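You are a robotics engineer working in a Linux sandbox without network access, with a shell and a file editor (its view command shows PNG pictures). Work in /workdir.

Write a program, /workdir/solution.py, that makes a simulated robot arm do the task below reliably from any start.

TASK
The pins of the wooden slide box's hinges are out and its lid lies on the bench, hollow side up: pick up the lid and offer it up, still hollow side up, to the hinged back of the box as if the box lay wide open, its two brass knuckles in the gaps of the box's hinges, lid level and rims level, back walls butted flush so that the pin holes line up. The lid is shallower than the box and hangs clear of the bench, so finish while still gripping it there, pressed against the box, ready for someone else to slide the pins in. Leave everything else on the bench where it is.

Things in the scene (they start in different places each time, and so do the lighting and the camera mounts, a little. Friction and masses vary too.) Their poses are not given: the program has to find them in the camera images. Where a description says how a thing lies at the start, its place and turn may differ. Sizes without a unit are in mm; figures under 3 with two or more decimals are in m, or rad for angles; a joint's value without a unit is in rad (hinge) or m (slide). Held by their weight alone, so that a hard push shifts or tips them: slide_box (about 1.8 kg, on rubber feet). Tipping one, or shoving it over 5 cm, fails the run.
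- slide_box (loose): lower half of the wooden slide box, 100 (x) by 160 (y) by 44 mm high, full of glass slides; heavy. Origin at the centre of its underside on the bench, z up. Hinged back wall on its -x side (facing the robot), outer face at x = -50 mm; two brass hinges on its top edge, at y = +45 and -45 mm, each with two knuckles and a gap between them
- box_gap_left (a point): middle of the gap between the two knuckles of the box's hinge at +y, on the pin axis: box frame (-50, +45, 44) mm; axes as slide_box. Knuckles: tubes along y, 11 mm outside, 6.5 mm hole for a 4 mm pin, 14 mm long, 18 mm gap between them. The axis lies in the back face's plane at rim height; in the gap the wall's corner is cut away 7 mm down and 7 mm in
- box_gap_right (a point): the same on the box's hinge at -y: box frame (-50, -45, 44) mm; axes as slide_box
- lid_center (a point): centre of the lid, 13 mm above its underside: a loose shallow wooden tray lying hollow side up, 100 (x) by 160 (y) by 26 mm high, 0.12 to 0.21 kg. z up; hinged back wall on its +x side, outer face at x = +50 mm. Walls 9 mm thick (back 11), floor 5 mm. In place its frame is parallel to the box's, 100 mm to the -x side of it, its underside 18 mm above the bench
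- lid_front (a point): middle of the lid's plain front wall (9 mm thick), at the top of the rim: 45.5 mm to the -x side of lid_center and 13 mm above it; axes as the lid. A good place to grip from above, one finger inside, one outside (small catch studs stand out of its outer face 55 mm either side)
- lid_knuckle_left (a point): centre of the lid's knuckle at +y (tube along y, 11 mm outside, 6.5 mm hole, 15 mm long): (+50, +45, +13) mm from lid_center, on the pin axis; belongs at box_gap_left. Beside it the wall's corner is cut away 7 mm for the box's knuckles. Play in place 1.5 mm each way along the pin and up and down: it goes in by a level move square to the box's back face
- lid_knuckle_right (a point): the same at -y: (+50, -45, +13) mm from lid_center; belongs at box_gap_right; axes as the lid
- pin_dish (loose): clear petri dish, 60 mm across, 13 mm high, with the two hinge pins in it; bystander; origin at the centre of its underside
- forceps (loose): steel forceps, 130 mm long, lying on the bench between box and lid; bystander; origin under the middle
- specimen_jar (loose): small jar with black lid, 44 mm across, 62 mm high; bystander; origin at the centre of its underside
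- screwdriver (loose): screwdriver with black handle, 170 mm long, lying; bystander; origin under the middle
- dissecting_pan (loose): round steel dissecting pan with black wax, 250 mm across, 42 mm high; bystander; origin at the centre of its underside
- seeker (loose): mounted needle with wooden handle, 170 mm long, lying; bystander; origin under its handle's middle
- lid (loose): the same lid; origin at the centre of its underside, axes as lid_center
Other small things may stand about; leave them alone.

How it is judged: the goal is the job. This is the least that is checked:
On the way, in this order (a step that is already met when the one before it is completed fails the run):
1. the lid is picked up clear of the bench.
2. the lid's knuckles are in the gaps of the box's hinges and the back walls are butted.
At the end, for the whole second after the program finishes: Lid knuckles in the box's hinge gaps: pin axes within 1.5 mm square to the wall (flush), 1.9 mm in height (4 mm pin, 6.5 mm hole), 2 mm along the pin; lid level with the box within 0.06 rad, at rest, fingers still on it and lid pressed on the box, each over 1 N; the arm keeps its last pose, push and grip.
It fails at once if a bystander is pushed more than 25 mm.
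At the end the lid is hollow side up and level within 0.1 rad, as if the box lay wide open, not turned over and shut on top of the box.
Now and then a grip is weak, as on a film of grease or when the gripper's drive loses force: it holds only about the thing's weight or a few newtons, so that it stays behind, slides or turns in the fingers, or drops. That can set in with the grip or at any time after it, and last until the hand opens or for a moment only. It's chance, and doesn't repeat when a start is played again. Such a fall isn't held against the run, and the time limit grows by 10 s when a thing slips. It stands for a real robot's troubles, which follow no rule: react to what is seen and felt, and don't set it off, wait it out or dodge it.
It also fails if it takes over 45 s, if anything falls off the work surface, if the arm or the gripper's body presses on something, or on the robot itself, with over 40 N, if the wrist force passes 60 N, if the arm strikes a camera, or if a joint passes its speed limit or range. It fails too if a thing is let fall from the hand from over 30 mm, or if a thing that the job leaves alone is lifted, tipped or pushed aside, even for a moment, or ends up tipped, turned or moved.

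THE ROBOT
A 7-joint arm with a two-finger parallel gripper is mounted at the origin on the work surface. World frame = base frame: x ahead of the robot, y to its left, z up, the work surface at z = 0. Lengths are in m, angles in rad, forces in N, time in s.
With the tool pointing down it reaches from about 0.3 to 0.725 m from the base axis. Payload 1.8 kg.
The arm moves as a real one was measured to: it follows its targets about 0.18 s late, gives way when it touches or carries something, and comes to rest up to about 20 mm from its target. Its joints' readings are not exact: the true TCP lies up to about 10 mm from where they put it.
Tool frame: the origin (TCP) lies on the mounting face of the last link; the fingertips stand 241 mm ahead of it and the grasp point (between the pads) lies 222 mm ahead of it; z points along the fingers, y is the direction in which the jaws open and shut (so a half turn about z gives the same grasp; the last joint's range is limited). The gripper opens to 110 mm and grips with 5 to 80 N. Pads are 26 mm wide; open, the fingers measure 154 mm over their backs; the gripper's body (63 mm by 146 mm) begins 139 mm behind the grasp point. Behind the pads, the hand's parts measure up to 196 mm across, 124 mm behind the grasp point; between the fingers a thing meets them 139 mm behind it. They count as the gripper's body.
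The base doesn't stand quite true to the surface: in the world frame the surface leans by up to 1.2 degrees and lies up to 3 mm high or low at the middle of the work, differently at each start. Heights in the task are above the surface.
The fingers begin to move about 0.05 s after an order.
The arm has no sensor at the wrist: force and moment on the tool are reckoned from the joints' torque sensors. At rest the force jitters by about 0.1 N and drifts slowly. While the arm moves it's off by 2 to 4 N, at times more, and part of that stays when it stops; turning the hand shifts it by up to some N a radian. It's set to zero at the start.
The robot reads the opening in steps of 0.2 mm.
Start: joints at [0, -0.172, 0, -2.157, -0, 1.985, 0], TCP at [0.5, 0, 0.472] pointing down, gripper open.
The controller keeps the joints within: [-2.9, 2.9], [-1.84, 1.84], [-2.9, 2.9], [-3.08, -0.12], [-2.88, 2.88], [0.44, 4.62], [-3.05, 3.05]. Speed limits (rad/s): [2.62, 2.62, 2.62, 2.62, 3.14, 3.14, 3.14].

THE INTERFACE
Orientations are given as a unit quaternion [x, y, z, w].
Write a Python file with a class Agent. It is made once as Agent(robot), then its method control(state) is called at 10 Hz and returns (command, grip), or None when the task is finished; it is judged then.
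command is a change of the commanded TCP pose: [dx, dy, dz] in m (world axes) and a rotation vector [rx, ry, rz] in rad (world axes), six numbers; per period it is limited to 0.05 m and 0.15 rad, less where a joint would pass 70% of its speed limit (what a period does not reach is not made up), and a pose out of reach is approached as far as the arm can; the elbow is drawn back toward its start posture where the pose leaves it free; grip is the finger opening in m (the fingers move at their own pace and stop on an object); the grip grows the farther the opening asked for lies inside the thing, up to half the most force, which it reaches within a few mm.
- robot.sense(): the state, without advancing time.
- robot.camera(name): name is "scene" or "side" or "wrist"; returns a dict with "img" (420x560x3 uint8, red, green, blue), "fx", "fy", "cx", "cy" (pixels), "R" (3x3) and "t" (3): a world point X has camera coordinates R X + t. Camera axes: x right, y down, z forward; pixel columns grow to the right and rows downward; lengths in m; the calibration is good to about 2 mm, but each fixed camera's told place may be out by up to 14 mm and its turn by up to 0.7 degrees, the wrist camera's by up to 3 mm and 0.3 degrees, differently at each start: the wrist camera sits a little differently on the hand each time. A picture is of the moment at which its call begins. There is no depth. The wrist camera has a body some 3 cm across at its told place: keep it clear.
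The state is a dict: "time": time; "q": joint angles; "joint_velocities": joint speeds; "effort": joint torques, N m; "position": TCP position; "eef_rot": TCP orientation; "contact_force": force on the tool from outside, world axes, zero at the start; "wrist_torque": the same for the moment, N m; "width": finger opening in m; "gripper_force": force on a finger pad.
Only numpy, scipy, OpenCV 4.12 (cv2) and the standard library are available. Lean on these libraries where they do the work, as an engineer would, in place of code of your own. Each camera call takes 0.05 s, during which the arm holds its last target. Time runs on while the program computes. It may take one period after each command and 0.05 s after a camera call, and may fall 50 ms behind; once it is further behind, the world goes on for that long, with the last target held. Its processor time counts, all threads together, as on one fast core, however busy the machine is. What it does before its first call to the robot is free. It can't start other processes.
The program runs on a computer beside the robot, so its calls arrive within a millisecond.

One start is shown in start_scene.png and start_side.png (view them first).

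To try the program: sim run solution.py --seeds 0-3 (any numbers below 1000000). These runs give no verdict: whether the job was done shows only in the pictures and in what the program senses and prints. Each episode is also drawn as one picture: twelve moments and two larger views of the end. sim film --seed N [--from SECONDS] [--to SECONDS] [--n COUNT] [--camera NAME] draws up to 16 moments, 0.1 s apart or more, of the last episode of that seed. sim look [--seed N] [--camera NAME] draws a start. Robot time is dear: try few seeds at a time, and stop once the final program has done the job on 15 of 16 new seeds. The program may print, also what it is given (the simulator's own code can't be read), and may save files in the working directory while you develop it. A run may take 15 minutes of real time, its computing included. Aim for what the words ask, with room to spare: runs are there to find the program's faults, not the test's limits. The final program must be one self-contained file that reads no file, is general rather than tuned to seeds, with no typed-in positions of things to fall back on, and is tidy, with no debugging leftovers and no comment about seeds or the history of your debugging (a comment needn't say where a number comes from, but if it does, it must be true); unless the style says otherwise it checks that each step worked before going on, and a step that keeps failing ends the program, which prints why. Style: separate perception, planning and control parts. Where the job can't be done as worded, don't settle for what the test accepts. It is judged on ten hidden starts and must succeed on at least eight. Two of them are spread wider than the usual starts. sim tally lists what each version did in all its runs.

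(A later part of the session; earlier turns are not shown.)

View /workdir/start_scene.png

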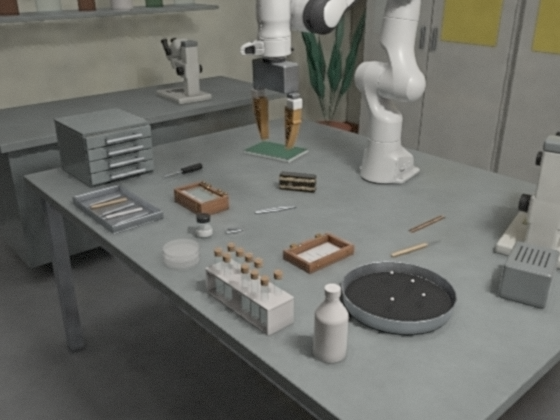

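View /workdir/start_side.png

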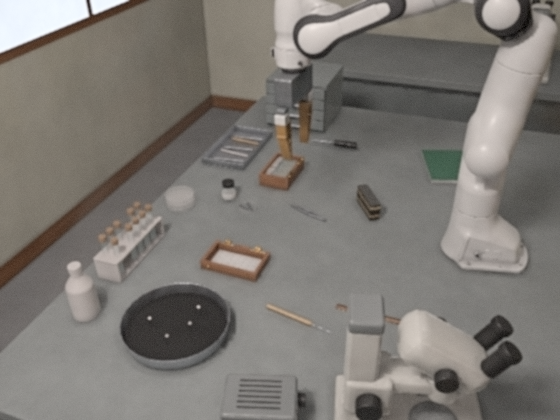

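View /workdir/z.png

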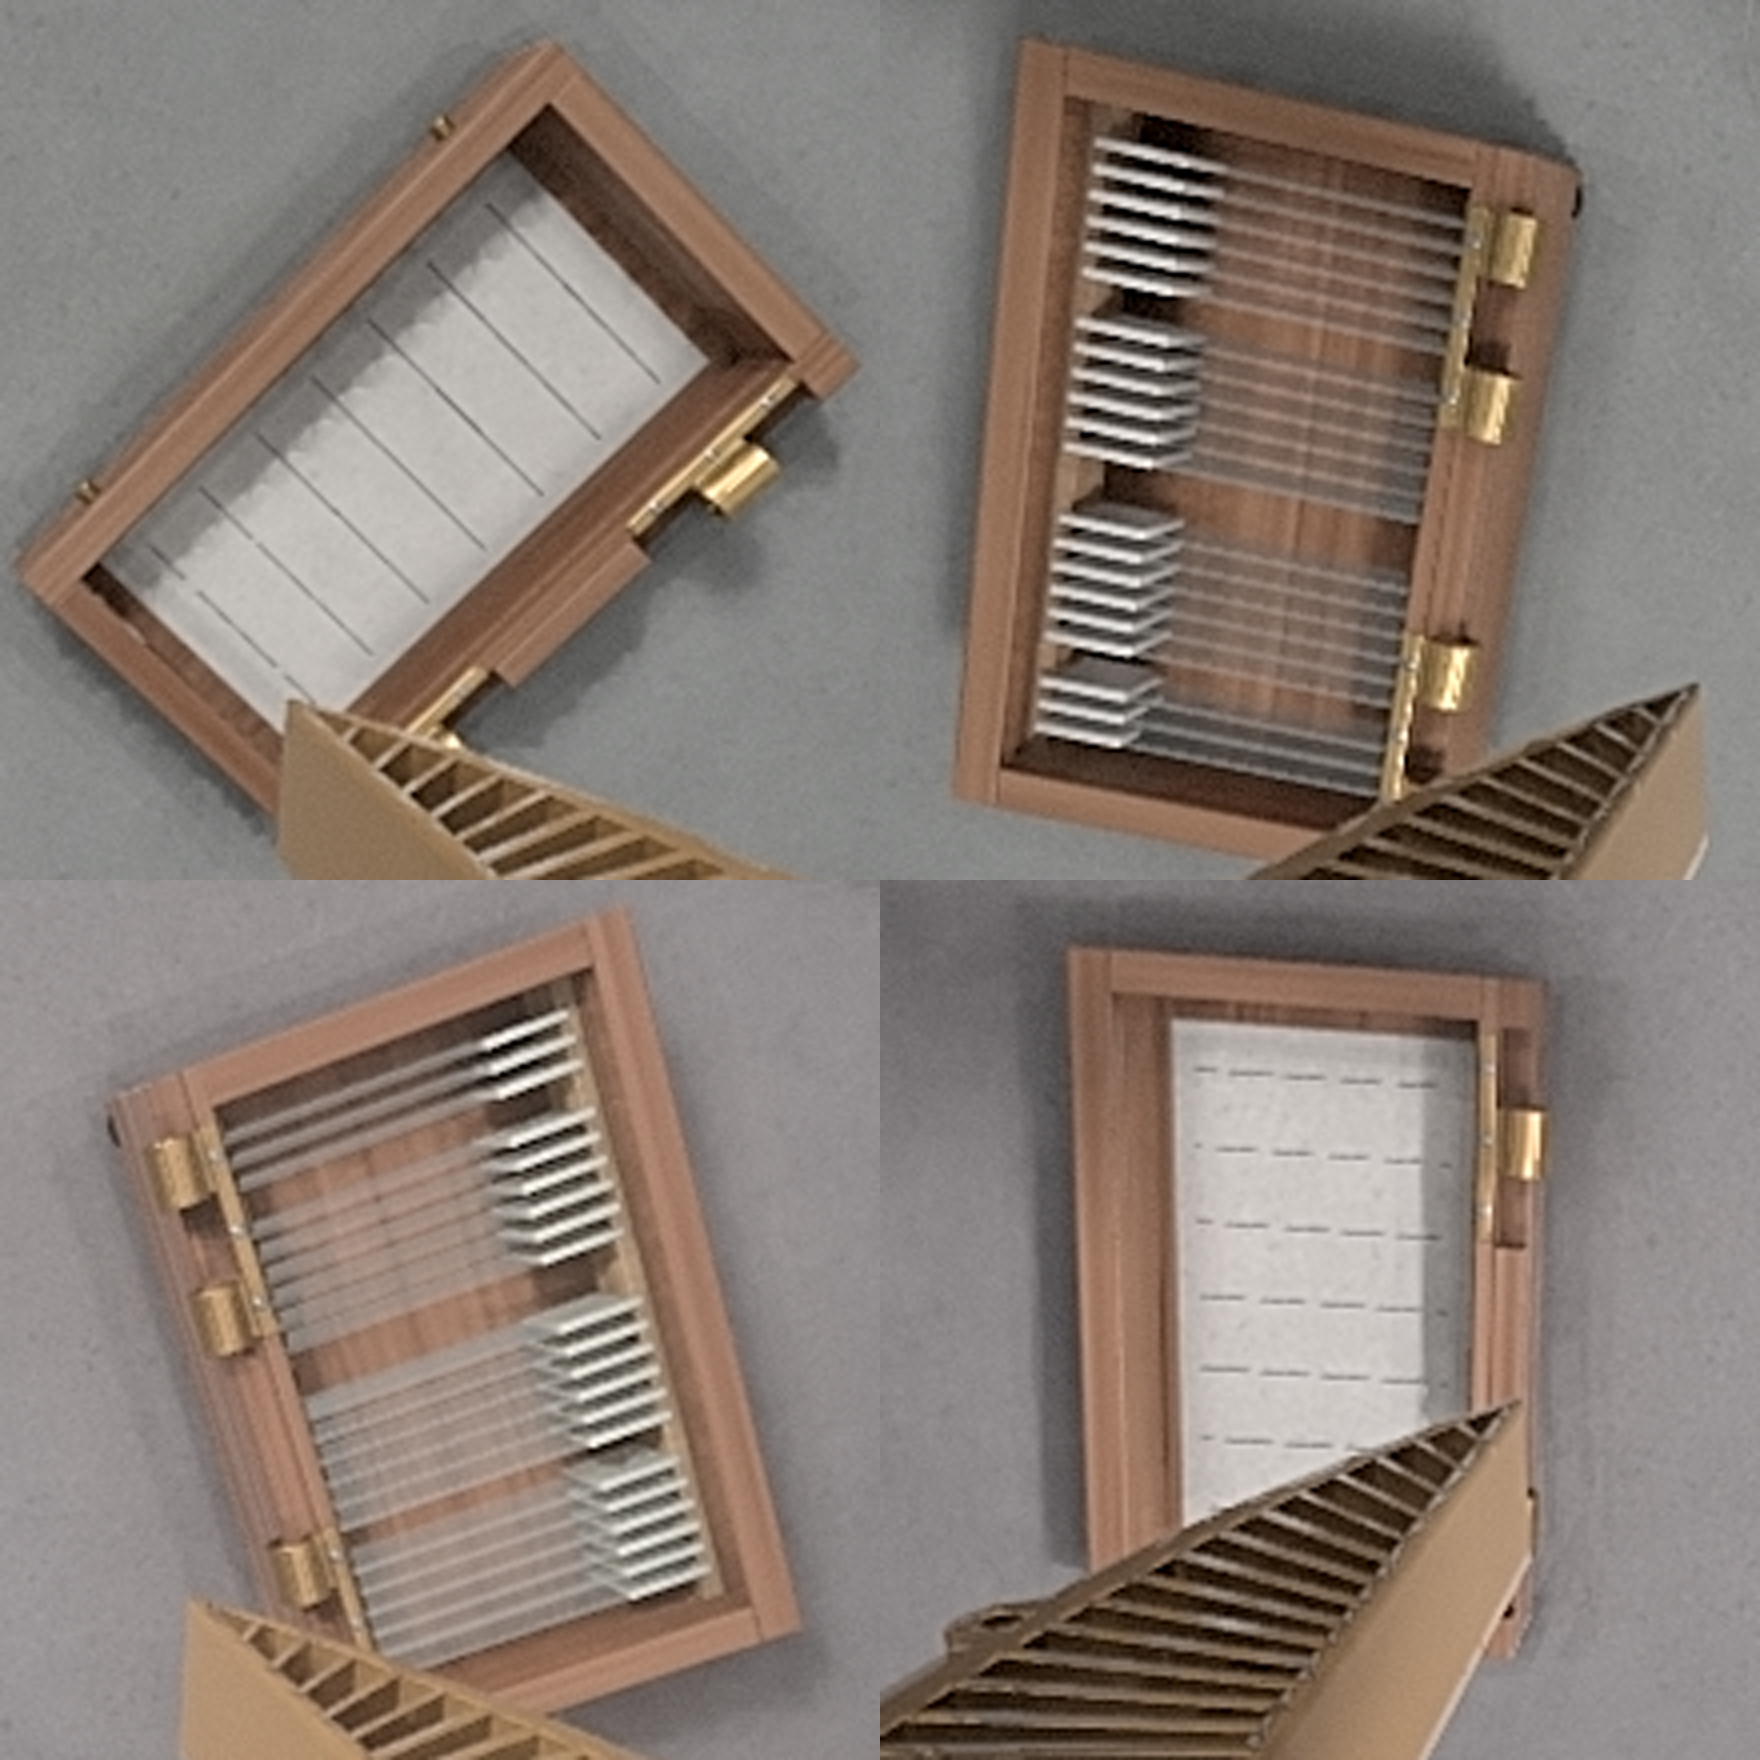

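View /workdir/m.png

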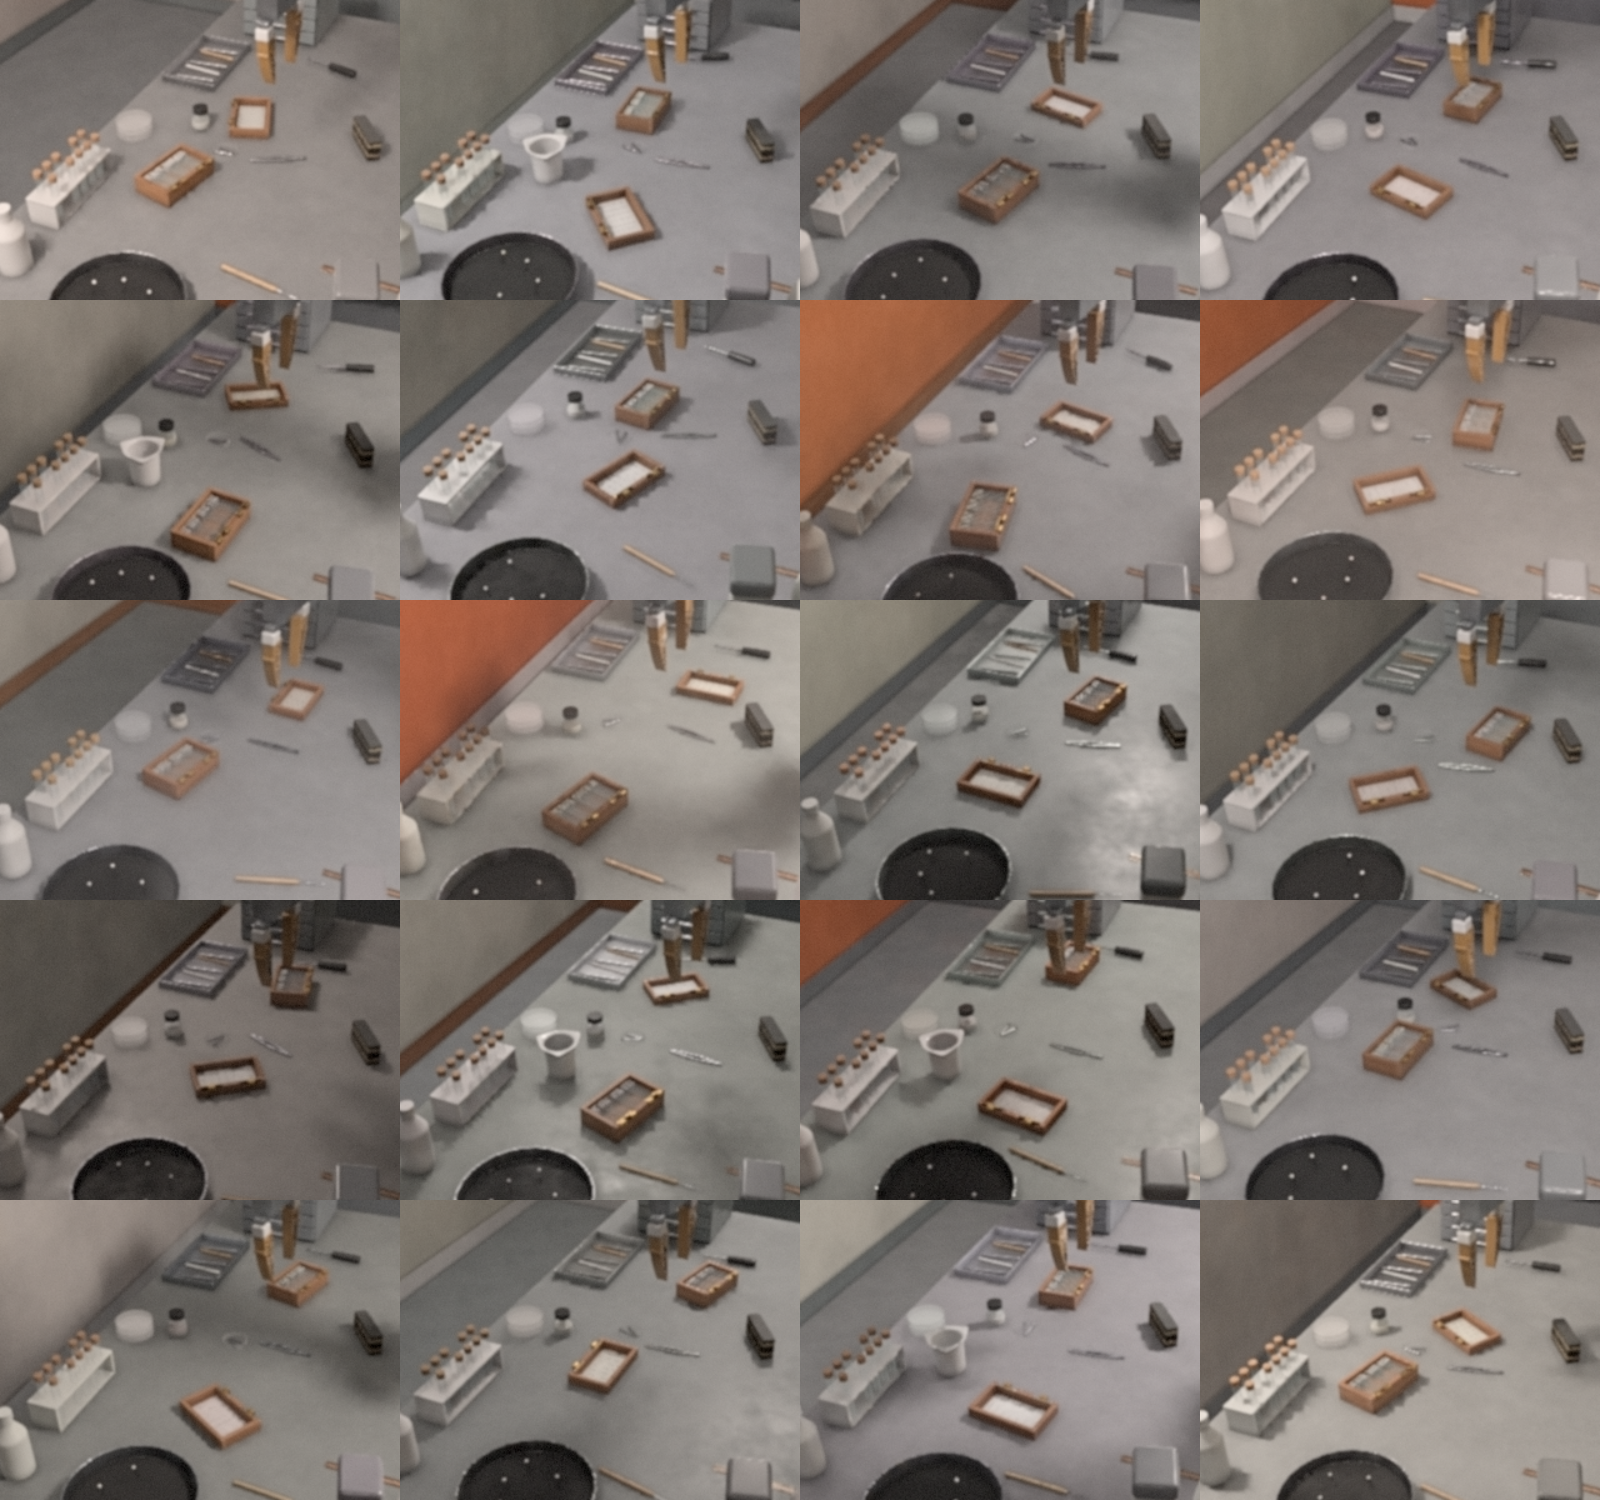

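```bash
cd /workdir; cat > a3.py <<'E'
import pickle,glob,cv2,numpy as np
from scipy.spatial.transform import Rotation as Ro
np.set_printoptions(precision=1,suppress=True,linewidth=220)
L=[pickle.load(open(f,'rb'))[0] for f in sorted(glob.glob('d/probe*'))]
im=L[1][9][2]['img'].astype(float)
p=im[109:130,120:140].mean(1); print(p.T, (p[:,0]-p[:,1]),(p[:,0]-p[:,2]),sep='\n')
p=im[160:166,82:120].mean(0); print(p.T.round(), (p[:,0]-p[:,1]).round(),sep='\n')
for k in (0,1):
  n,s,c=L[k][2]
  R=Ro.from_quat(s['eef_rot']).as_matrix(); C=R.T@(-c['R'].T@c['t']-s['position']); Rc=R.T@c['R'].T
  for u,v in [(203.5,231),(387.5,230),(65,285),(0,335),(87,338),(130,342),(545,281),(560,288),(552,338),(505,342)]:
    d=Rc@[(u-c['cx'])/c['fx'],(v-c['cy'])/c['fy'],1]; print(u,v,(C+d*(0.013-C[0])/d[0])*1000)
  break
o=[]
for k in (0,1):
  im=L[k][6][2]['img'].astype(np.float32)
  f=lambda a:cv2.resize(np.clip(a,0,255).astype(np.uint8)[40:300,300:560],None,fx=3,fy=3,interpolation=cv2.INTER_CUBIC)
  o.append(np.hstack([f((im[...,0]-im[...,1])*4+40),f((im[...,1]-im[...,2])*2-(im[...,0]-im[...,1])*1.2+80)]))
cv2.imwrite('z.png',np.vstack(o))
E
python3 a3.py
```

View /workdir/z.png

```text
[[ 90.9  88.   91.2  86.7  82.7  79.5  77.5  75.9  76.   74.7 100.6 130.4 139.7 137.2 141.1 147.8 150.3 149.1 150.4 154.1 147.7]
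 [ 86.7  83.8  86.8  82.4  78.5  75.   72.5  69.8  66.6  60.3  79.7 103.3 107.5 102.2 104.7 110.8 113.1 111.5 113.3 117.7 112.6]
 [ 87.   84.   87.1  82.5  78.5  75.1  72.2  68.7  63.8  54.6  70.3  90.2  91.6  84.5  85.8  91.4  93.5  91.8  93.8  98.5  94.3]]
[ 4.2  4.2  4.4  4.3  4.2  4.5  4.9  6.1  9.4 14.4 20.9 27.1 32.2 34.9 36.4 36.9 37.2 37.5 37.1 36.4 35.1]
[ 3.9  4.   4.1  4.2  4.1  4.4  5.2  7.2 12.2 20.1 30.2 40.2 48.1 52.7 55.2 56.3 56.9 57.3 56.7 55.6 53.4]
[[ 94.  90.  86.  83.  86.  84. 112. 145. 144. 138. 135. 132. 136. 140. 145. 144. 141. 146. 143. 145. 144. 142. 139. 134. 135. 134. 134. 122. 113. 116. 124. 157. 198. 190. 185. 186. 187. 193.]
 [ 90.  86.  82.  78.  76.  69.  90. 116. 112. 104. 100.  96. 100. 104. 109. 109. 106. 111. 108. 110. 108. 107. 103.  99. 100. 100. 100.  89.  81.  86.  99. 137. 184. 180. 177. 179. 181. 186.]
 [ 91.  86.  82.  77.  74.  63.  79. 102.  94.  85.  81.  78.  81.  86.  91.  90.  88.  93.  90.  92.  90.  88.  84.  80.  82.  82.  82.  72.  64.  70.  85. 126. 176. 174. 173. 175. 177. 182.]]
[ 4.  4.  4.  6. 10. 15. 22. 28. 33. 35. 36. 36. 36. 36. 36. 35. 35. 34. 35. 34. 35. 36. 35. 35. 35. 34. 34. 33. 32. 30. 26. 20. 14. 10.  8.  7.  6.  6.]
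203.5 231 [ 13.  -52.5 230.2]
387.5 230 [ 13.   54.1 232.7]
65 285 [ 13.  -90.6 153.9]
0 335 [ 13.  -90.  118.8]
87 338 [ 13.  -64.3 117.3]
130 342 [ 13.  -51.4 115.2]
545 281 [ 13.   93.5 158.1]
560 288 [ 13.   94.5 151.5]
552 338 [ 13.   67.2 117.4]
505 342 [ 13.   52.6 115.4]
```

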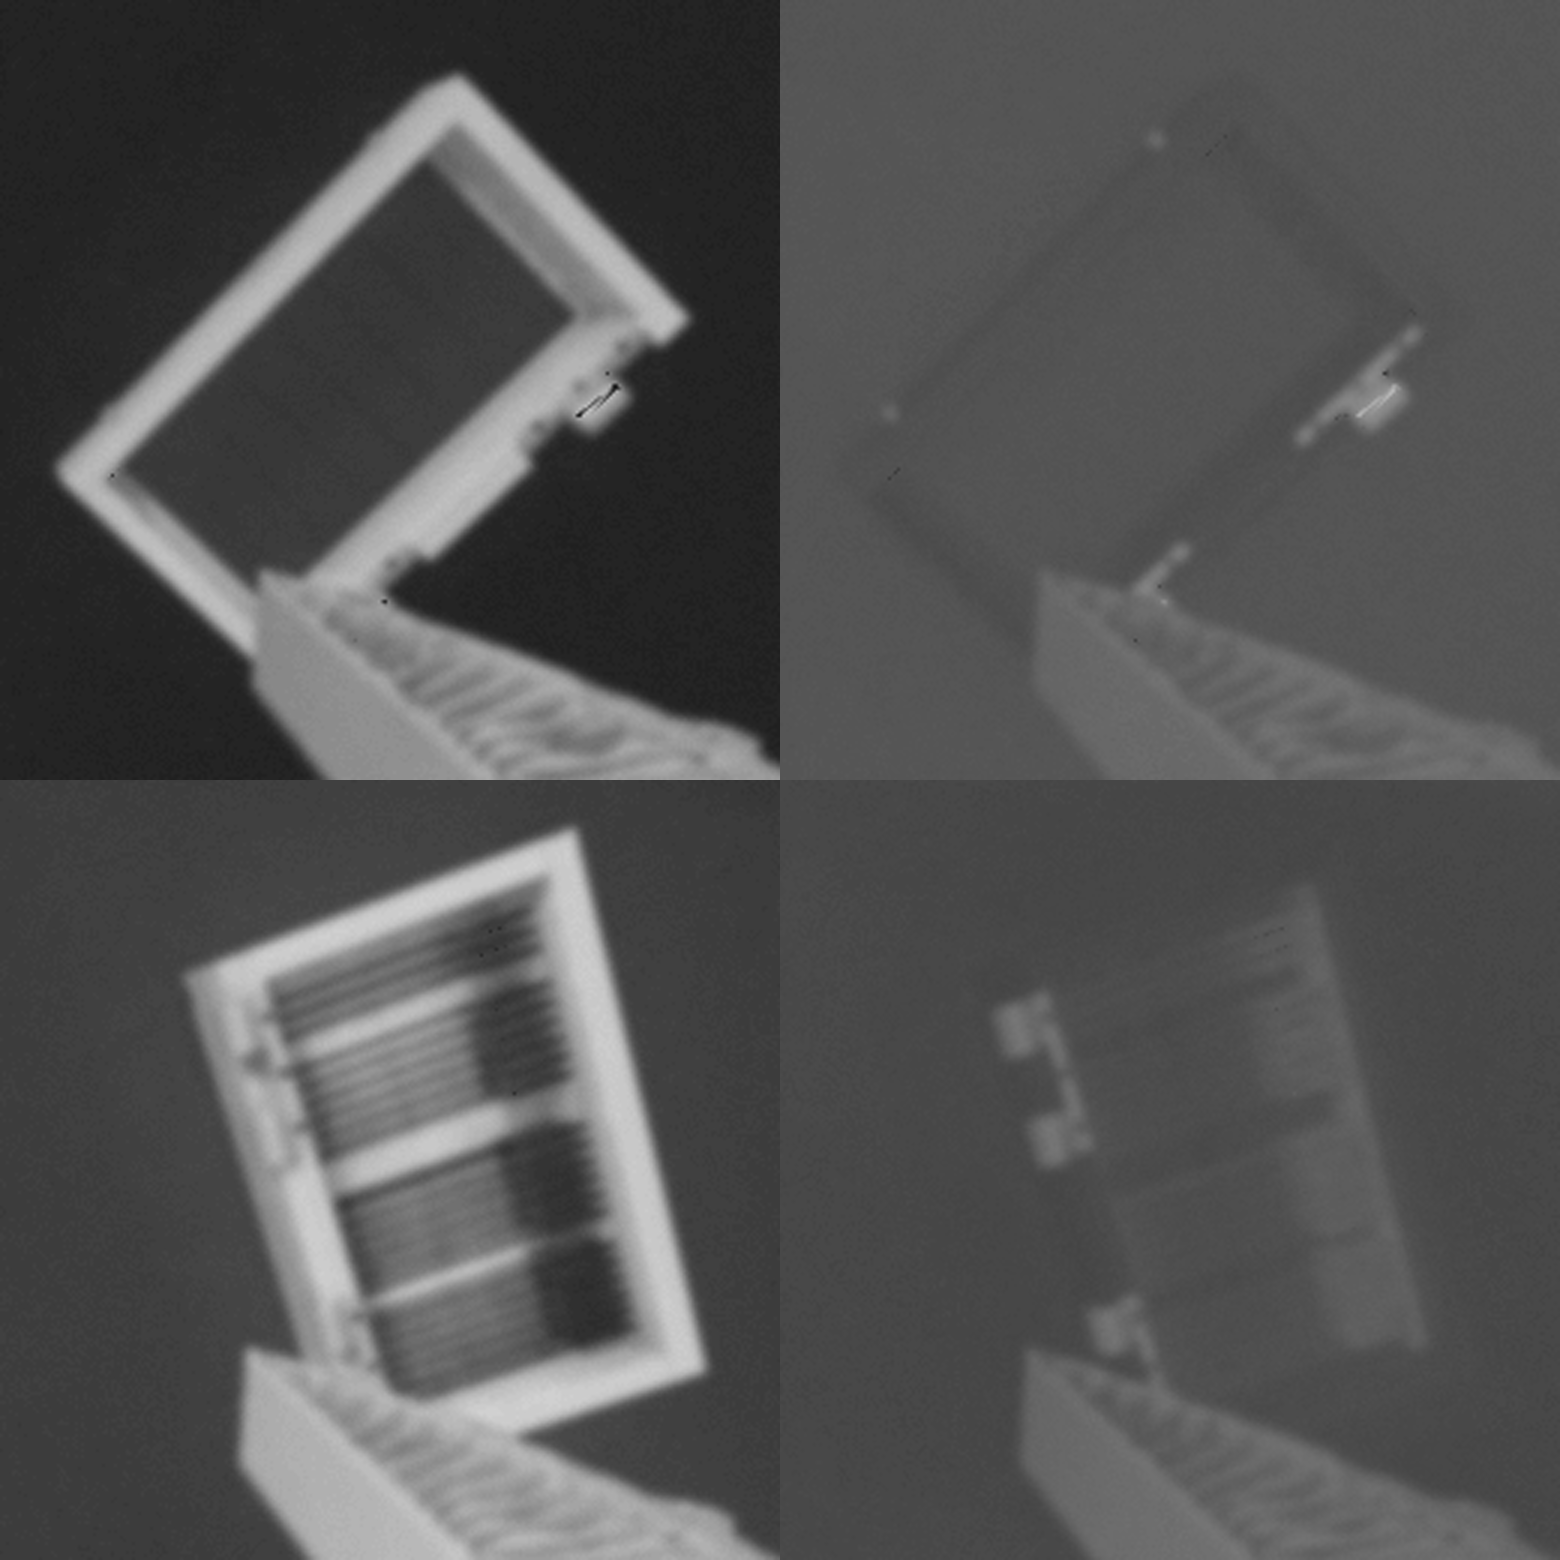

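```bash
cd /workdir; cat > perc.py <<'E'
import cv2
import numpy as np
from scipy.spatial.transform import Rotation

cv2.setNumThreads(1)
MM = 1e-3


# ---------------------------------------------------------------- geometry

def pose(position=(0, 0, 0), rotvec=(0, 0, 0)):
    T = np.eye(4)
    T[:3, :3] = Rotation.from_rotvec(rotvec).as_matrix()
    T[:3, 3] = position
    return T


def from_six(v):
    return pose(v[:3], v[3:])


def to_six(T):
    return np.r_[T[:3, 3], Rotation.from_matrix(T[:3, :3]).as_rotvec()]


def apply(T, points):
    return np.asarray(points) @ T[:3, :3].T + T[:3, 3]


def yaw_of(T):
    return np.arctan2(T[1, 0], T[0, 0])


def wrap(angle):
    return (angle + np.pi) % (2 * np.pi) - np.pi


def tool_pose(state):
    return pose(state["position"], Rotation.from_quat(state["eef_rot"]).as_rotvec())


inv = np.linalg.inv


# -------------------------------------------------------------- perception

RED, YELLOW, LIGHT = range(3)


class Tray:
    """Edge model of one half of the slide box.

    Its frame has the task's axes, with the origin in the middle of the pin axis,
    so the two halves' frames coincide when the job is done.
    """

    def __init__(self, name, side, height, knuckles, knuckle_length, card=None):
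        self.name, self.height = name, height * MM
        flip = np.array([side, 1, 1]) * MM
        self.centre = np.array([50, 0, 0]) * flip
        self.knuckles = np.array([[0, y, 0] for y in knuckles]) * MM
        self.knuckle_length = knuckle_length * MM
        self.has_card = card is not None
        blocks = [((91, -80, -height), (100, 80, 0)), ((0, 71, -height), (100, 80, 0)),
                  ((0, -80, -height), (100, -71, 0)), ((0, -80, -height), (11, 80, -7)),
                  ((7, -80, -7), (11, 80, 0)), ((0, -20, -7), (11, 20, 0)),
                  ((0, -80, -height), (100, 80, 5 - height))]
        blocks += [((-4.5, y - knuckle_length / 2, -4.5), (4.5, y + knuckle_length / 2, 4.5))
                   for y in knuckles]
        self.blocks = np.sort(np.array(blocks) * flip, axis=1)

        # Each edge: its ends, the direction out of the wood, and whether it is a rim or a foot.
        edges = [((100, -78, 0), (100, 78, 0), (1, 0, 0), "rim"),
                 ((91, -68, 0), (91, 68, 0), (-1, 0, 0), "rim"),
                 ((0, -19, 0), (0, 19, 0), (-1, 0, 0), "rim"),
                 ((11, -19, 0), (11, 19, 0), (1, 0, 0), "rim"),
                 ((100, -76, -height), (100, 76, -height), (1, 0, 0), "foot"),
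                 ((0, -76, -height), (0, 76, -height), (-1, 0, 0), "foot")]
        for s in (1, -1):
            edges += [((2, 80 * s, 0), (98, 80 * s, 0), (0, s, 0), "rim"),
                      ((14, 71 * s, 0), (88, 71 * s, 0), (0, -s, 0), "rim"),
                      ((4, 80 * s, -height), (96, 80 * s, -height), (0, s, 0), "foot")]
        if card:
            x0, x1, y, z = card
            edges += [((x0, 3 - y, z), (x0, y - 3, z), (1, 0, 0), "card"),
                      ((x1, 3 - y, z), (x1, y - 3, z), (-1, 0, 0), "card")]
            edges += [((x0 + 3, y * s, z), (x1 - 3, y * s, z), (0, -s, 0), "card") for s in (1, -1)]
        ends, out, kinds = [], [], []
        for a, b, normal, kind in edges:
            cuts = np.linspace(a, b, int(round(np.linalg.norm(np.subtract(a, b)) / 12)) + 1) * flip
            for piece in zip(cuts[:-1], cuts[1:]):
                ends.append(piece)
                out.append(normal * flip / MM)
                kinds.append(kind)
        self.ends, self.out, self.kinds = np.array(ends), np.array(out), np.array(kinds)

    def hides(self, eye, points):
        """Whether the tray stands between the eye and each point (all in its frame)."""
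        ray = eye - points
        ray = np.where(np.abs(ray) < 1e-9, 1e-9, ray)
        t = (self.blocks[None] - points[:, None, None]) / ray[:, None, None]
        near = np.minimum(t[:, :, 0], t[:, :, 1]).max(axis=2)
        far = np.maximum(t[:, :, 0], t[:, :, 1]).min(axis=2)
        return ((near < far) & (far > 0.004)).any(axis=1)


LID = Tray("lid", -1, 26, (45, -45), 15, card=(17, 85, 65, -20.7))
BOX = Tray("box", 1, 44, (61, 29, -29, -61), 14)


class View:
    """One wrist-camera picture, as wood, brass and brightness channels, with the hand masked out."""

    def __init__(self, shot, state):
        self.tool = tool_pose(state)
        self.world_to_camera = np.eye(4)
        self.world_to_camera[:3, :3], self.world_to_camera[:3, 3] = shot["R"], shot["t"]
        self.focal = np.array([shot["fx"], shot["fy"]])
        self.principal = np.array([shot["cx"], shot["cy"]])
        self.eye = inv(self.world_to_camera)[:3, 3]
        rgb = shot["img"].astype(np.float32)
        balance = np.median(rgb[:220:6, ::6].reshape(-1, 3) / (rgb[:220:6, ::6].reshape(-1, 3).mean(1, keepdims=True) + 1), axis=0)
        mix = np.array([[1, -1, 0], [-0.6, 1.6, -1], [0.3, 0.59, 0.11]]) / balance
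        self.channels = cv2.transform(rgb, mix.astype(np.float32))
        self.free = self._free_of_hand(state["width"])

    def _free_of_hand(self, width):
        free = np.zeros(self.channels.shape[:2], np.uint8)
        free[2:392, 2:-2] = 1
        outline = [(-3, 238), (4, 238), (44, 154), (44, 110), (-4, 110)]
        for s in (1, -1):
            corners = [(x * MM, s * (width / 2 + y * MM), z * MM) for x in (15, -15) for y, z in outline]
            pixels = self.project(apply(self.tool, corners))
            cv2.fillConvexPoly(free, cv2.convexHull(pixels.astype(np.int32)), 0)
        return free

    def project(self, points):
        p = apply(self.world_to_camera, points)
        return p[..., :2] / np.maximum(p[..., 2:], 0.01) * self.focal + self.principal

    def sample(self, pixels):
        """Channel values at the pixels, and whether each pixel shows the scene."""
        grid = pixels.reshape(-1, pixels.shape[-2], 2).astype(np.float32)
        values = cv2.remap(self.channels, grid, None, cv2.INTER_CUBIC)
        free = cv2.remap(self.free, grid, None, cv2.INTER_NEAREST)
        return values.reshape(*pixels.shape[:-1], 3), free.reshape(pixels.shape[:-1]) > 0


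def unit(v):
    return v / np.linalg.norm(v, axis=-1, keepdims=True)


def expected_edges(view, tray, T, other):
    """The pieces of edge that should show: ends, outward directions, channel, trust."""
    eye = apply(inv(T), view.eye)
    middle = tray.ends.mean(axis=1)
    sight = unit(eye - middle)
    facing = (sight * tray.out).sum(axis=1)
    scale = view.focal[0] / np.linalg.norm(eye - middle, axis=1)
    wall_pixels = facing * tray.height * scale
    rim, foot = tray.kinds == "rim", tray.kinds == "foot"
    keep = np.where(rim, (wall_pixels < 0.5) | (wall_pixels > 5), ~foot | (wall_pixels > 5))
    trust = np.where(foot, 0.3, np.where(rim & (facing > 0), 0.5, 1.0))
    ends, out, channel = [tray.ends[keep]], [tray.out[keep]], [np.full(keep.sum(), RED)]
    trust = [trust[keep]]
    ends, out, channel, trust = map(np.concatenate, (ends, out, channel, trust))

    beyond = (ends + out[:, None] * 3 * MM).reshape(-1, 3)
    within = (ends - out[:, None] * 3 * MM + [0, 0, 0.3 * MM]).reshape(-1, 3)
    on_card = np.repeat(tray.kinds[keep] == "card", 2)
    hidden = tray.hides(eye, ends.reshape(-1, 3) + np.repeat(out, 2, axis=0) * 0.2 * MM + [0, 0, 0.2 * MM])
    hidden |= on_card & (tray.hides(eye, beyond) | tray.hides(eye, within))
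    if other is not None:
        to_other = inv(other[1]) @ T
        other_eye = apply(to_other, eye)
        hidden |= other[0].hides(other_eye, apply(to_other, beyond))
        hidden |= other[0].hides(other_eye, apply(to_other, within))
        # Wood seen against the other half's wood makes no clear edge.
        behind = beyond + (beyond - eye) * 0.4
        hidden |= other[0].hides(other_eye, apply(to_other, behind))
    seen = ~hidden.reshape(-1, 2).any(axis=1)
    return ends[seen], out[seen], channel[seen], trust[seen]


def peak(response, offsets):
    """Sub-sample place and height of each row's maximum, and whether it lies inside the row."""
    best = response.argmax(axis=1)
    i = np.clip(best, 1, len(offsets) - 2)
    a, b, c = (response[np.arange(len(i)), i + k] for k in (-1, 0, 1))
    shift = np.clip(0.5 * (a - c) / np.minimum(a - 2 * b + c, -1e-6), -1, 1)
    return offsets[i] + shift * (offsets[1] - offsets[0]), b, best == i


def measure_edges(view, tray, T, reach, other):
    """Search across each expected edge. Returns model points, image normals, found pixels, weights."""
    ends, out, channel, trust = expected_edges(view, tray, T, other)
    if not len(ends):
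        return np.zeros((0, 3)), np.zeros((0, 2)), np.zeros((0, 2)), np.zeros(0)
    middle = ends.mean(axis=1)
    pixels, centre = view.project(apply(T, ends)), view.project(apply(T, middle))
    along = pixels[:, 1] - pixels[:, 0]
    normal = unit(along[:, ::-1] * [1, -1])
    normal *= np.sign(((view.project(apply(T, middle + out * MM)) - centre) * normal).sum(1))[:, None]
    offsets = np.arange(-reach - 1, reach + 1.1, 0.5)
    grid = (centre[:, None, None] + np.linspace(-0.45, 0.45, 9)[:, None, None] * along[:, None, None]
            + offsets[:, None] * normal[:, None, None])
    values, free = view.sample(grid)
    profile = values.mean(axis=1)
    fall = (profile[:, :-4] - profile[:, 4:]) / 2
    offsets = offsets[2:-2]
    colour = fall[np.arange(len(fall)), :, channel]
    shift, strength, inside = peak(colour * np.exp(-0.5 * (offsets / (1.5 * reach)) ** 2), offsets)
    # Colour is blurred; where brightness has a crisp step at the same place, that is more exact.
    crisp = np.abs(profile[:, 1:-3, LIGHT] - profile[:, 3:-1, LIGHT]) * (np.abs(offsets - shift[:, None]) < 1.6)
    fine, contrast, fine_inside = peak(crisp, offsets)
    use_fine = fine_inside & (contrast > 10) & (np.abs(fine - shift) < 0.9)
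    shift = np.where(use_fine, fine, shift)
    weight = trust * np.clip((strength - 0.7) / 2.5, 0, 1) * inside * np.where(use_fine, 1, 0.6)
    seen = free[:, :, np.abs(np.r_[-99, -99, offsets, 99, 99]) <= 3].all(axis=(1, 2))
    return middle[seen], normal[seen], (centre + shift[:, None] * normal)[seen], weight[seen]


EDGE_NOISE = 0.4  # pixels


class Fit:
    def __init__(self, T, information, matched, support):
        self.T, self.information, self.matched, self.support = T, information, matched, support


def fit_pose(view, tray, guess, prior, reaches=(8, 4, 2.5), other=None, start=None):
    """Robust least-squares pose from the edges, with an information matrix as prior on the guess."""
    T = guess if start is None else start
    for reach in reaches:
        points, normal, found, weight = measure_edges(view, tray, T, reach, other)
        for softness in (reach / 2, reach / 3, reach / 5):
            to_camera = view.world_to_camera @ T
            p = apply(to_camera, points)
            error = ((found - view.project(apply(T, points))) * normal).sum(axis=1)
            n = normal * view.focal / p[:, 2:]
            slope = np.c_[n, -(n * p[:, :2]).sum(axis=1) / p[:, 2]] @ to_camera[:3, :3]
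            J = np.c_[slope, np.cross(points, slope)]
            w = weight / (1 + (error / softness) ** 2) / EDGE_NOISE ** 2
            information = J.T @ (J * w[:, None]) + prior
            step = np.linalg.solve(information, J.T @ (w * error) - prior @ to_six(inv(guess) @ T))
            T = T @ from_six(step)
    good = (np.abs(error - J @ step) < 0.8) & (weight > 0.05)
    fit = Fit(T, information, int(good.sum()), good.sum() / max(len(good), 1))
    fit.dbg = (points, normal, found, weight, error - J @ step)
    return fit


def spread(xy, z, tilt, yaw):
    """Information matrix for the given standard deviations of a tray's pose."""
    return np.diag(1 / np.array([xy, xy, z, tilt, tilt, yaw]) ** 2)


def outline_candidates(view, tray, count=4):
    """Places and turns on the bench where a ring of wood of the tray's size shows."""
    cell, half = 4 * MM, 30
    xs, ys = (view.eye[k] + np.arange(-n, n) * cell for k, n in ((0, 120), (1, 130)))
    grid = np.stack([*np.meshgrid(xs, ys), np.full((len(ys), len(xs)), tray.height)], axis=-1)
    values, free = view.sample(view.project(grid))
    wood = np.clip((values[..., RED] / (values[..., LIGHT] + 20) - 0.06) / 0.08, 0, 1)
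    wood = np.where(free, wood, 0.25).astype(np.float32)
    u, v = np.meshgrid(*[np.arange(-half, half + 1) * cell / MM] * 2)
    angles = np.arange(0, np.pi, np.pi / 30)
    scores = []
    for a in angles:
        depth = np.maximum(np.abs(u * np.cos(a) + v * np.sin(a)) - 50, np.abs(v * np.cos(a) - u * np.sin(a)) - 80)
        ring, around = (depth > -9) & (depth < 0), (depth > 3) & (depth < 22)
        scores.append(cv2.filter2D(wood, -1, (ring / ring.sum() - around / around.sum()).astype(np.float32),
                                   borderType=cv2.BORDER_REPLICATE))
    best, turn = np.max(scores, axis=0), np.argmax(scores, axis=0)
    for _ in range(count):
        _, score, _, (i, j) = cv2.minMaxLoc(best)
        if score < 0.4:
            return
        cv2.circle(best, (i, j), 18, 0, -1)
        yield grid[j, i], angles[turn[j, i]], score


def likeness(view, tray, T):
    """How much brass shows at the knuckles, and how much of the inside is bare white card."""
    patch = np.array([[x, y, 3] for x in (-2, 0, 2) for y in (-3, 0, 3)]) * MM
    values, free = view.sample(view.project(apply(T, tray.knuckles[:, None] + patch)))
    brass = (values[..., YELLOW] / (values[..., LIGHT] + 20)).mean(axis=1)[free.all(axis=1)]
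    inside = tray.centre + np.array([[[x, y, -15] for x in range(-20, 21, 8)] for y in range(-48, 49, 6)]) * MM
    values, free = view.sample(view.project(apply(T, inside)))
    white = (values[..., RED] / (values[..., LIGHT] + 20) < 0.04)[free]
    return (brass.mean() if len(brass) else 0.0), (white.mean() if len(white) else 0.0)
E
cat > viz.py <<'E'
import cv2,numpy as np
from perc import *
def draw(img,view,fits,s=3):
    o=cv2.resize(img[...,::-1],None,fx=s,fy=s,interpolation=cv2.INTER_CUBIC)
    f=lambda p:tuple(((np.array(p)+.5)*s*16-8).astype(int).tolist())
    cs,_=cv2.findContours(cv2.resize(view.free,None,fx=s,fy=s,interpolation=0),cv2.RETR_LIST,1); cv2.drawContours(o,cs,-1,(255,255,0),1)
    for tray,fit in fits:
        for e in view.project(apply(fit.T,tray.ends[tray.kinds!='foot'])): cv2.line(o,f(e[0]),f(e[0]*.6+e[1]*.4),(255,0,0),1,cv2.LINE_AA,4)
        for k in view.project(apply(fit.T,tray.knuckles)): cv2.circle(o,f(k),40,(255,0,255),-1,cv2.LINE_AA,4)
        for p,w,e in zip(*fit.dbg[2:]):
            cv2.circle(o,f(p),32,(0,0,0) if w<0.05 else (0,255,0) if abs(e)<.4 else (0,255,255) if abs(e)<.8 else (0,0,255),-1,cv2.LINE_AA,4)
    return o
def rect(img,view,T,x0,x1,z,s=6):
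    X,Y=np.meshgrid(np.arange(x0,x1,1/s),np.arange(-90,90,1/s),indexing='ij')
    g=view.project(apply(T,np.stack([X,Y,X*0+z],-1)*MM)).astype(np.float32)
    return cv2.remap(img[...,::-1].copy(),g,None,cv2.INTER_CUBIC)
E
cat > a4.py <<'E'
import pickle,glob,time
from viz import *
np.set_printoptions(precision=4,suppress=True,linewidth=220)
L=[pickle.load(open(f,'rb'))[0] for f in sorted(glob.glob('d/probe*'))]
out=[]
for k in (0,1):
  for i in (3,6,9):
    n,s,c=L[k][i]; t=time.time(); v=View(c,s); fits=[]
    for tray in (LID,BOX):
      best=None
      for p,a,sc in outline_candidates(v,tray):
        for aa in (a,a+np.pi):
            T=pose(p,(0,0,aa))@pose(-tray.centre)
            f=fit_pose(v,tray,T,spread(.02,.006,.015,.2)); b,w=likeness(v,tray,f.T)
            print(k,i,tray.name,round(sc,2),to_six(f.T),f.matched,round(f.support,2),round(b,3),round(w,2))
            if (w>.8)==tray.has_card and (best is None or b>best[0]): best=(b,f)
      if best: fits.append((tray,best[1]))
    print(time.time()-t)
    out.append(draw(c['img'],v,fits)[:900,:1680])
cv2.imwrite('z.png',np.vstack([np.hstack([out[1][:,880:],out[2][:,:800]]),np.hstack([out[4][:,880:],out[5][:,:800]])]))
E
python3 a4.py
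```

View /workdir/z.png

```text
0 3 lid 0.93 [ 0.5919 -0.1389  0.0345 -0.0458 -0.0035  2.3752] 43 0.66 -0.011 1.0
0 3 lid 0.93 [ 0.665  -0.2093  0.0376 -0.0055 -0.0501 -0.7643] 46 0.85 0.134 1.0
0 3 lid 0.88 [ 0.6006  0.1678  0.0469 -0.0266 -0.0105  2.9164] 39 0.61 -0.009 0.0
0 3 lid 0.88 [ 0.6988  0.146   0.0453  0.0195  0.0103 -0.2204] 40 0.56 -0.006 0.0
0 3 box 0.93 [ 0.6987  0.1457  0.0466 -0.0056 -0.0209  2.9176] 41 0.87 -0.006 0.0
0 3 box 0.93 [ 0.6004  0.1675  0.0483  0.0019 -0.01   -0.2251] 39 1.0 0.141 0.0
0 3 box 0.91 [ 0.6647 -0.2094  0.0357 -0.0319 -0.006   2.3759] 30 0.58 0.001 1.0
0 3 box 0.91 [ 0.5914 -0.1381  0.0365  0.0191 -0.0372 -0.7676] 24 0.48 -0.01 1.0
0.3578522205352783
0 6 lid 0.83 [ 0.5757 -0.1364  0.0278 -0.0377  0.0322  2.3772] 42 0.74 -0.014 1.0
0 6 lid 0.83 [ 0.6492 -0.2068  0.0313 -0.0239 -0.0341 -0.7628] 51 0.94 0.146 1.0
0 6 box 0.71 [ 0.6493 -0.2065  0.0298 -0.0131  0.0242  2.3801] 34 0.54 -0.002 1.0
0 6 box 0.71 [ 0.5754 -0.1362  0.0279 -0.0105 -0.0101 -0.7624] 25 0.45 -0.014 1.0
0.27701592445373535
0 9 lid 0.6 [ 0.6148  0.1821  0.0504 -0.0568 -0.002   2.9215] 29 0.45 -0.021 0.0
0 9 lid 0.6 [ 0.7174  0.1592  0.0451 -0.019  -0.0481 -0.2218] 21 0.32 -0.004 0.03
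0 9 box 0.71 [ 0.7127  0.1607  0.054   0.0149 -0.0374  2.9315] 42 0.76 -0.003 0.02
0 9 box 0.71 [ 0.6138  0.1819  0.053   0.0171 -0.03   -0.2126] 49 0.82 0.152 0.02
0.29205846786499023
1 3 lid 0.91 [ 0.5594  0.1912  0.0276 -0.0131  0.0684  3.0662] 53 0.87 0.134 1.0
1 3 lid 0.91 [ 0.6602  0.1824  0.0339 -0.06   -0.0206 -0.0769] 51 0.84 -0.002 1.0
1 3 lid 0.81 [ 0.7015 -0.1577  0.0265  0.0414  0.0238  0.3256] 39 0.44 0.007 0.07
1 3 lid 0.81 [ 0.6079 -0.1867  0.0419 -0.0302  0.098  -2.79  ] 29 0.38 0.01 0.15
1 3 box 0.9 [ 0.6073 -0.1876  0.049  -0.0056 -0.0019  0.3352] 36 0.69 0.107 0.14
1 3 box 0.9 [ 0.7017 -0.1548  0.049  -0.0058 -0.0081 -2.8102] 32 0.62 0.001 0.13
1 3 box 0.85 [ 0.6596  0.1842  0.0245 -0.0118  0.0395  3.0655] 31 0.6 0.003 1.0
1 3 box 0.85 [ 0.5596  0.1911  0.0258 -0.0291  0.0016 -0.0741] 31 0.6 -0.002 1.0
0.4028613567352295
1 6 lid 0.7 [ 0.6921 -0.1496  0.0246  0.0086 -0.0378  0.3558] 18 0.38 -0.002 0.16
1 6 lid 0.7 [ 0.5966 -0.1863  0.0235  0.0236 -0.0026 -2.7391] 17 0.28 -0.0 0.14
1 6 box 0.75 [ 0.5923 -0.1913  0.0407  0.0355  0.0052  0.3759] 31 0.6 0.066 0.13
1 6 box 0.75 [ 0.6804 -0.1502  0.0465  0.0094  0.0024 -2.6947] 10 0.23 -0.002 0.13
0.3243117332458496
1 9 lid 0.63 [ 0.5786  0.2089  0.02   -0.0649  0.0032  3.0753] 26 0.65 0.13 1.0
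1 9 lid 0.63 [ 0.6782  0.202   0.0307 -0.0055 -0.0183 -0.0644] 21 0.68 -0.004 1.0
1 9 box 0.6 [0.6744 0.202  0.034  0.0028 0.001  3.0769] 10 0.33 -0.006 1.0
1 9 box 0.6 [ 0.5778  0.2087  0.0238  0.002  -0.0171 -0.0637] 19 0.54 0.0 1.0
0.3416714668273926
```

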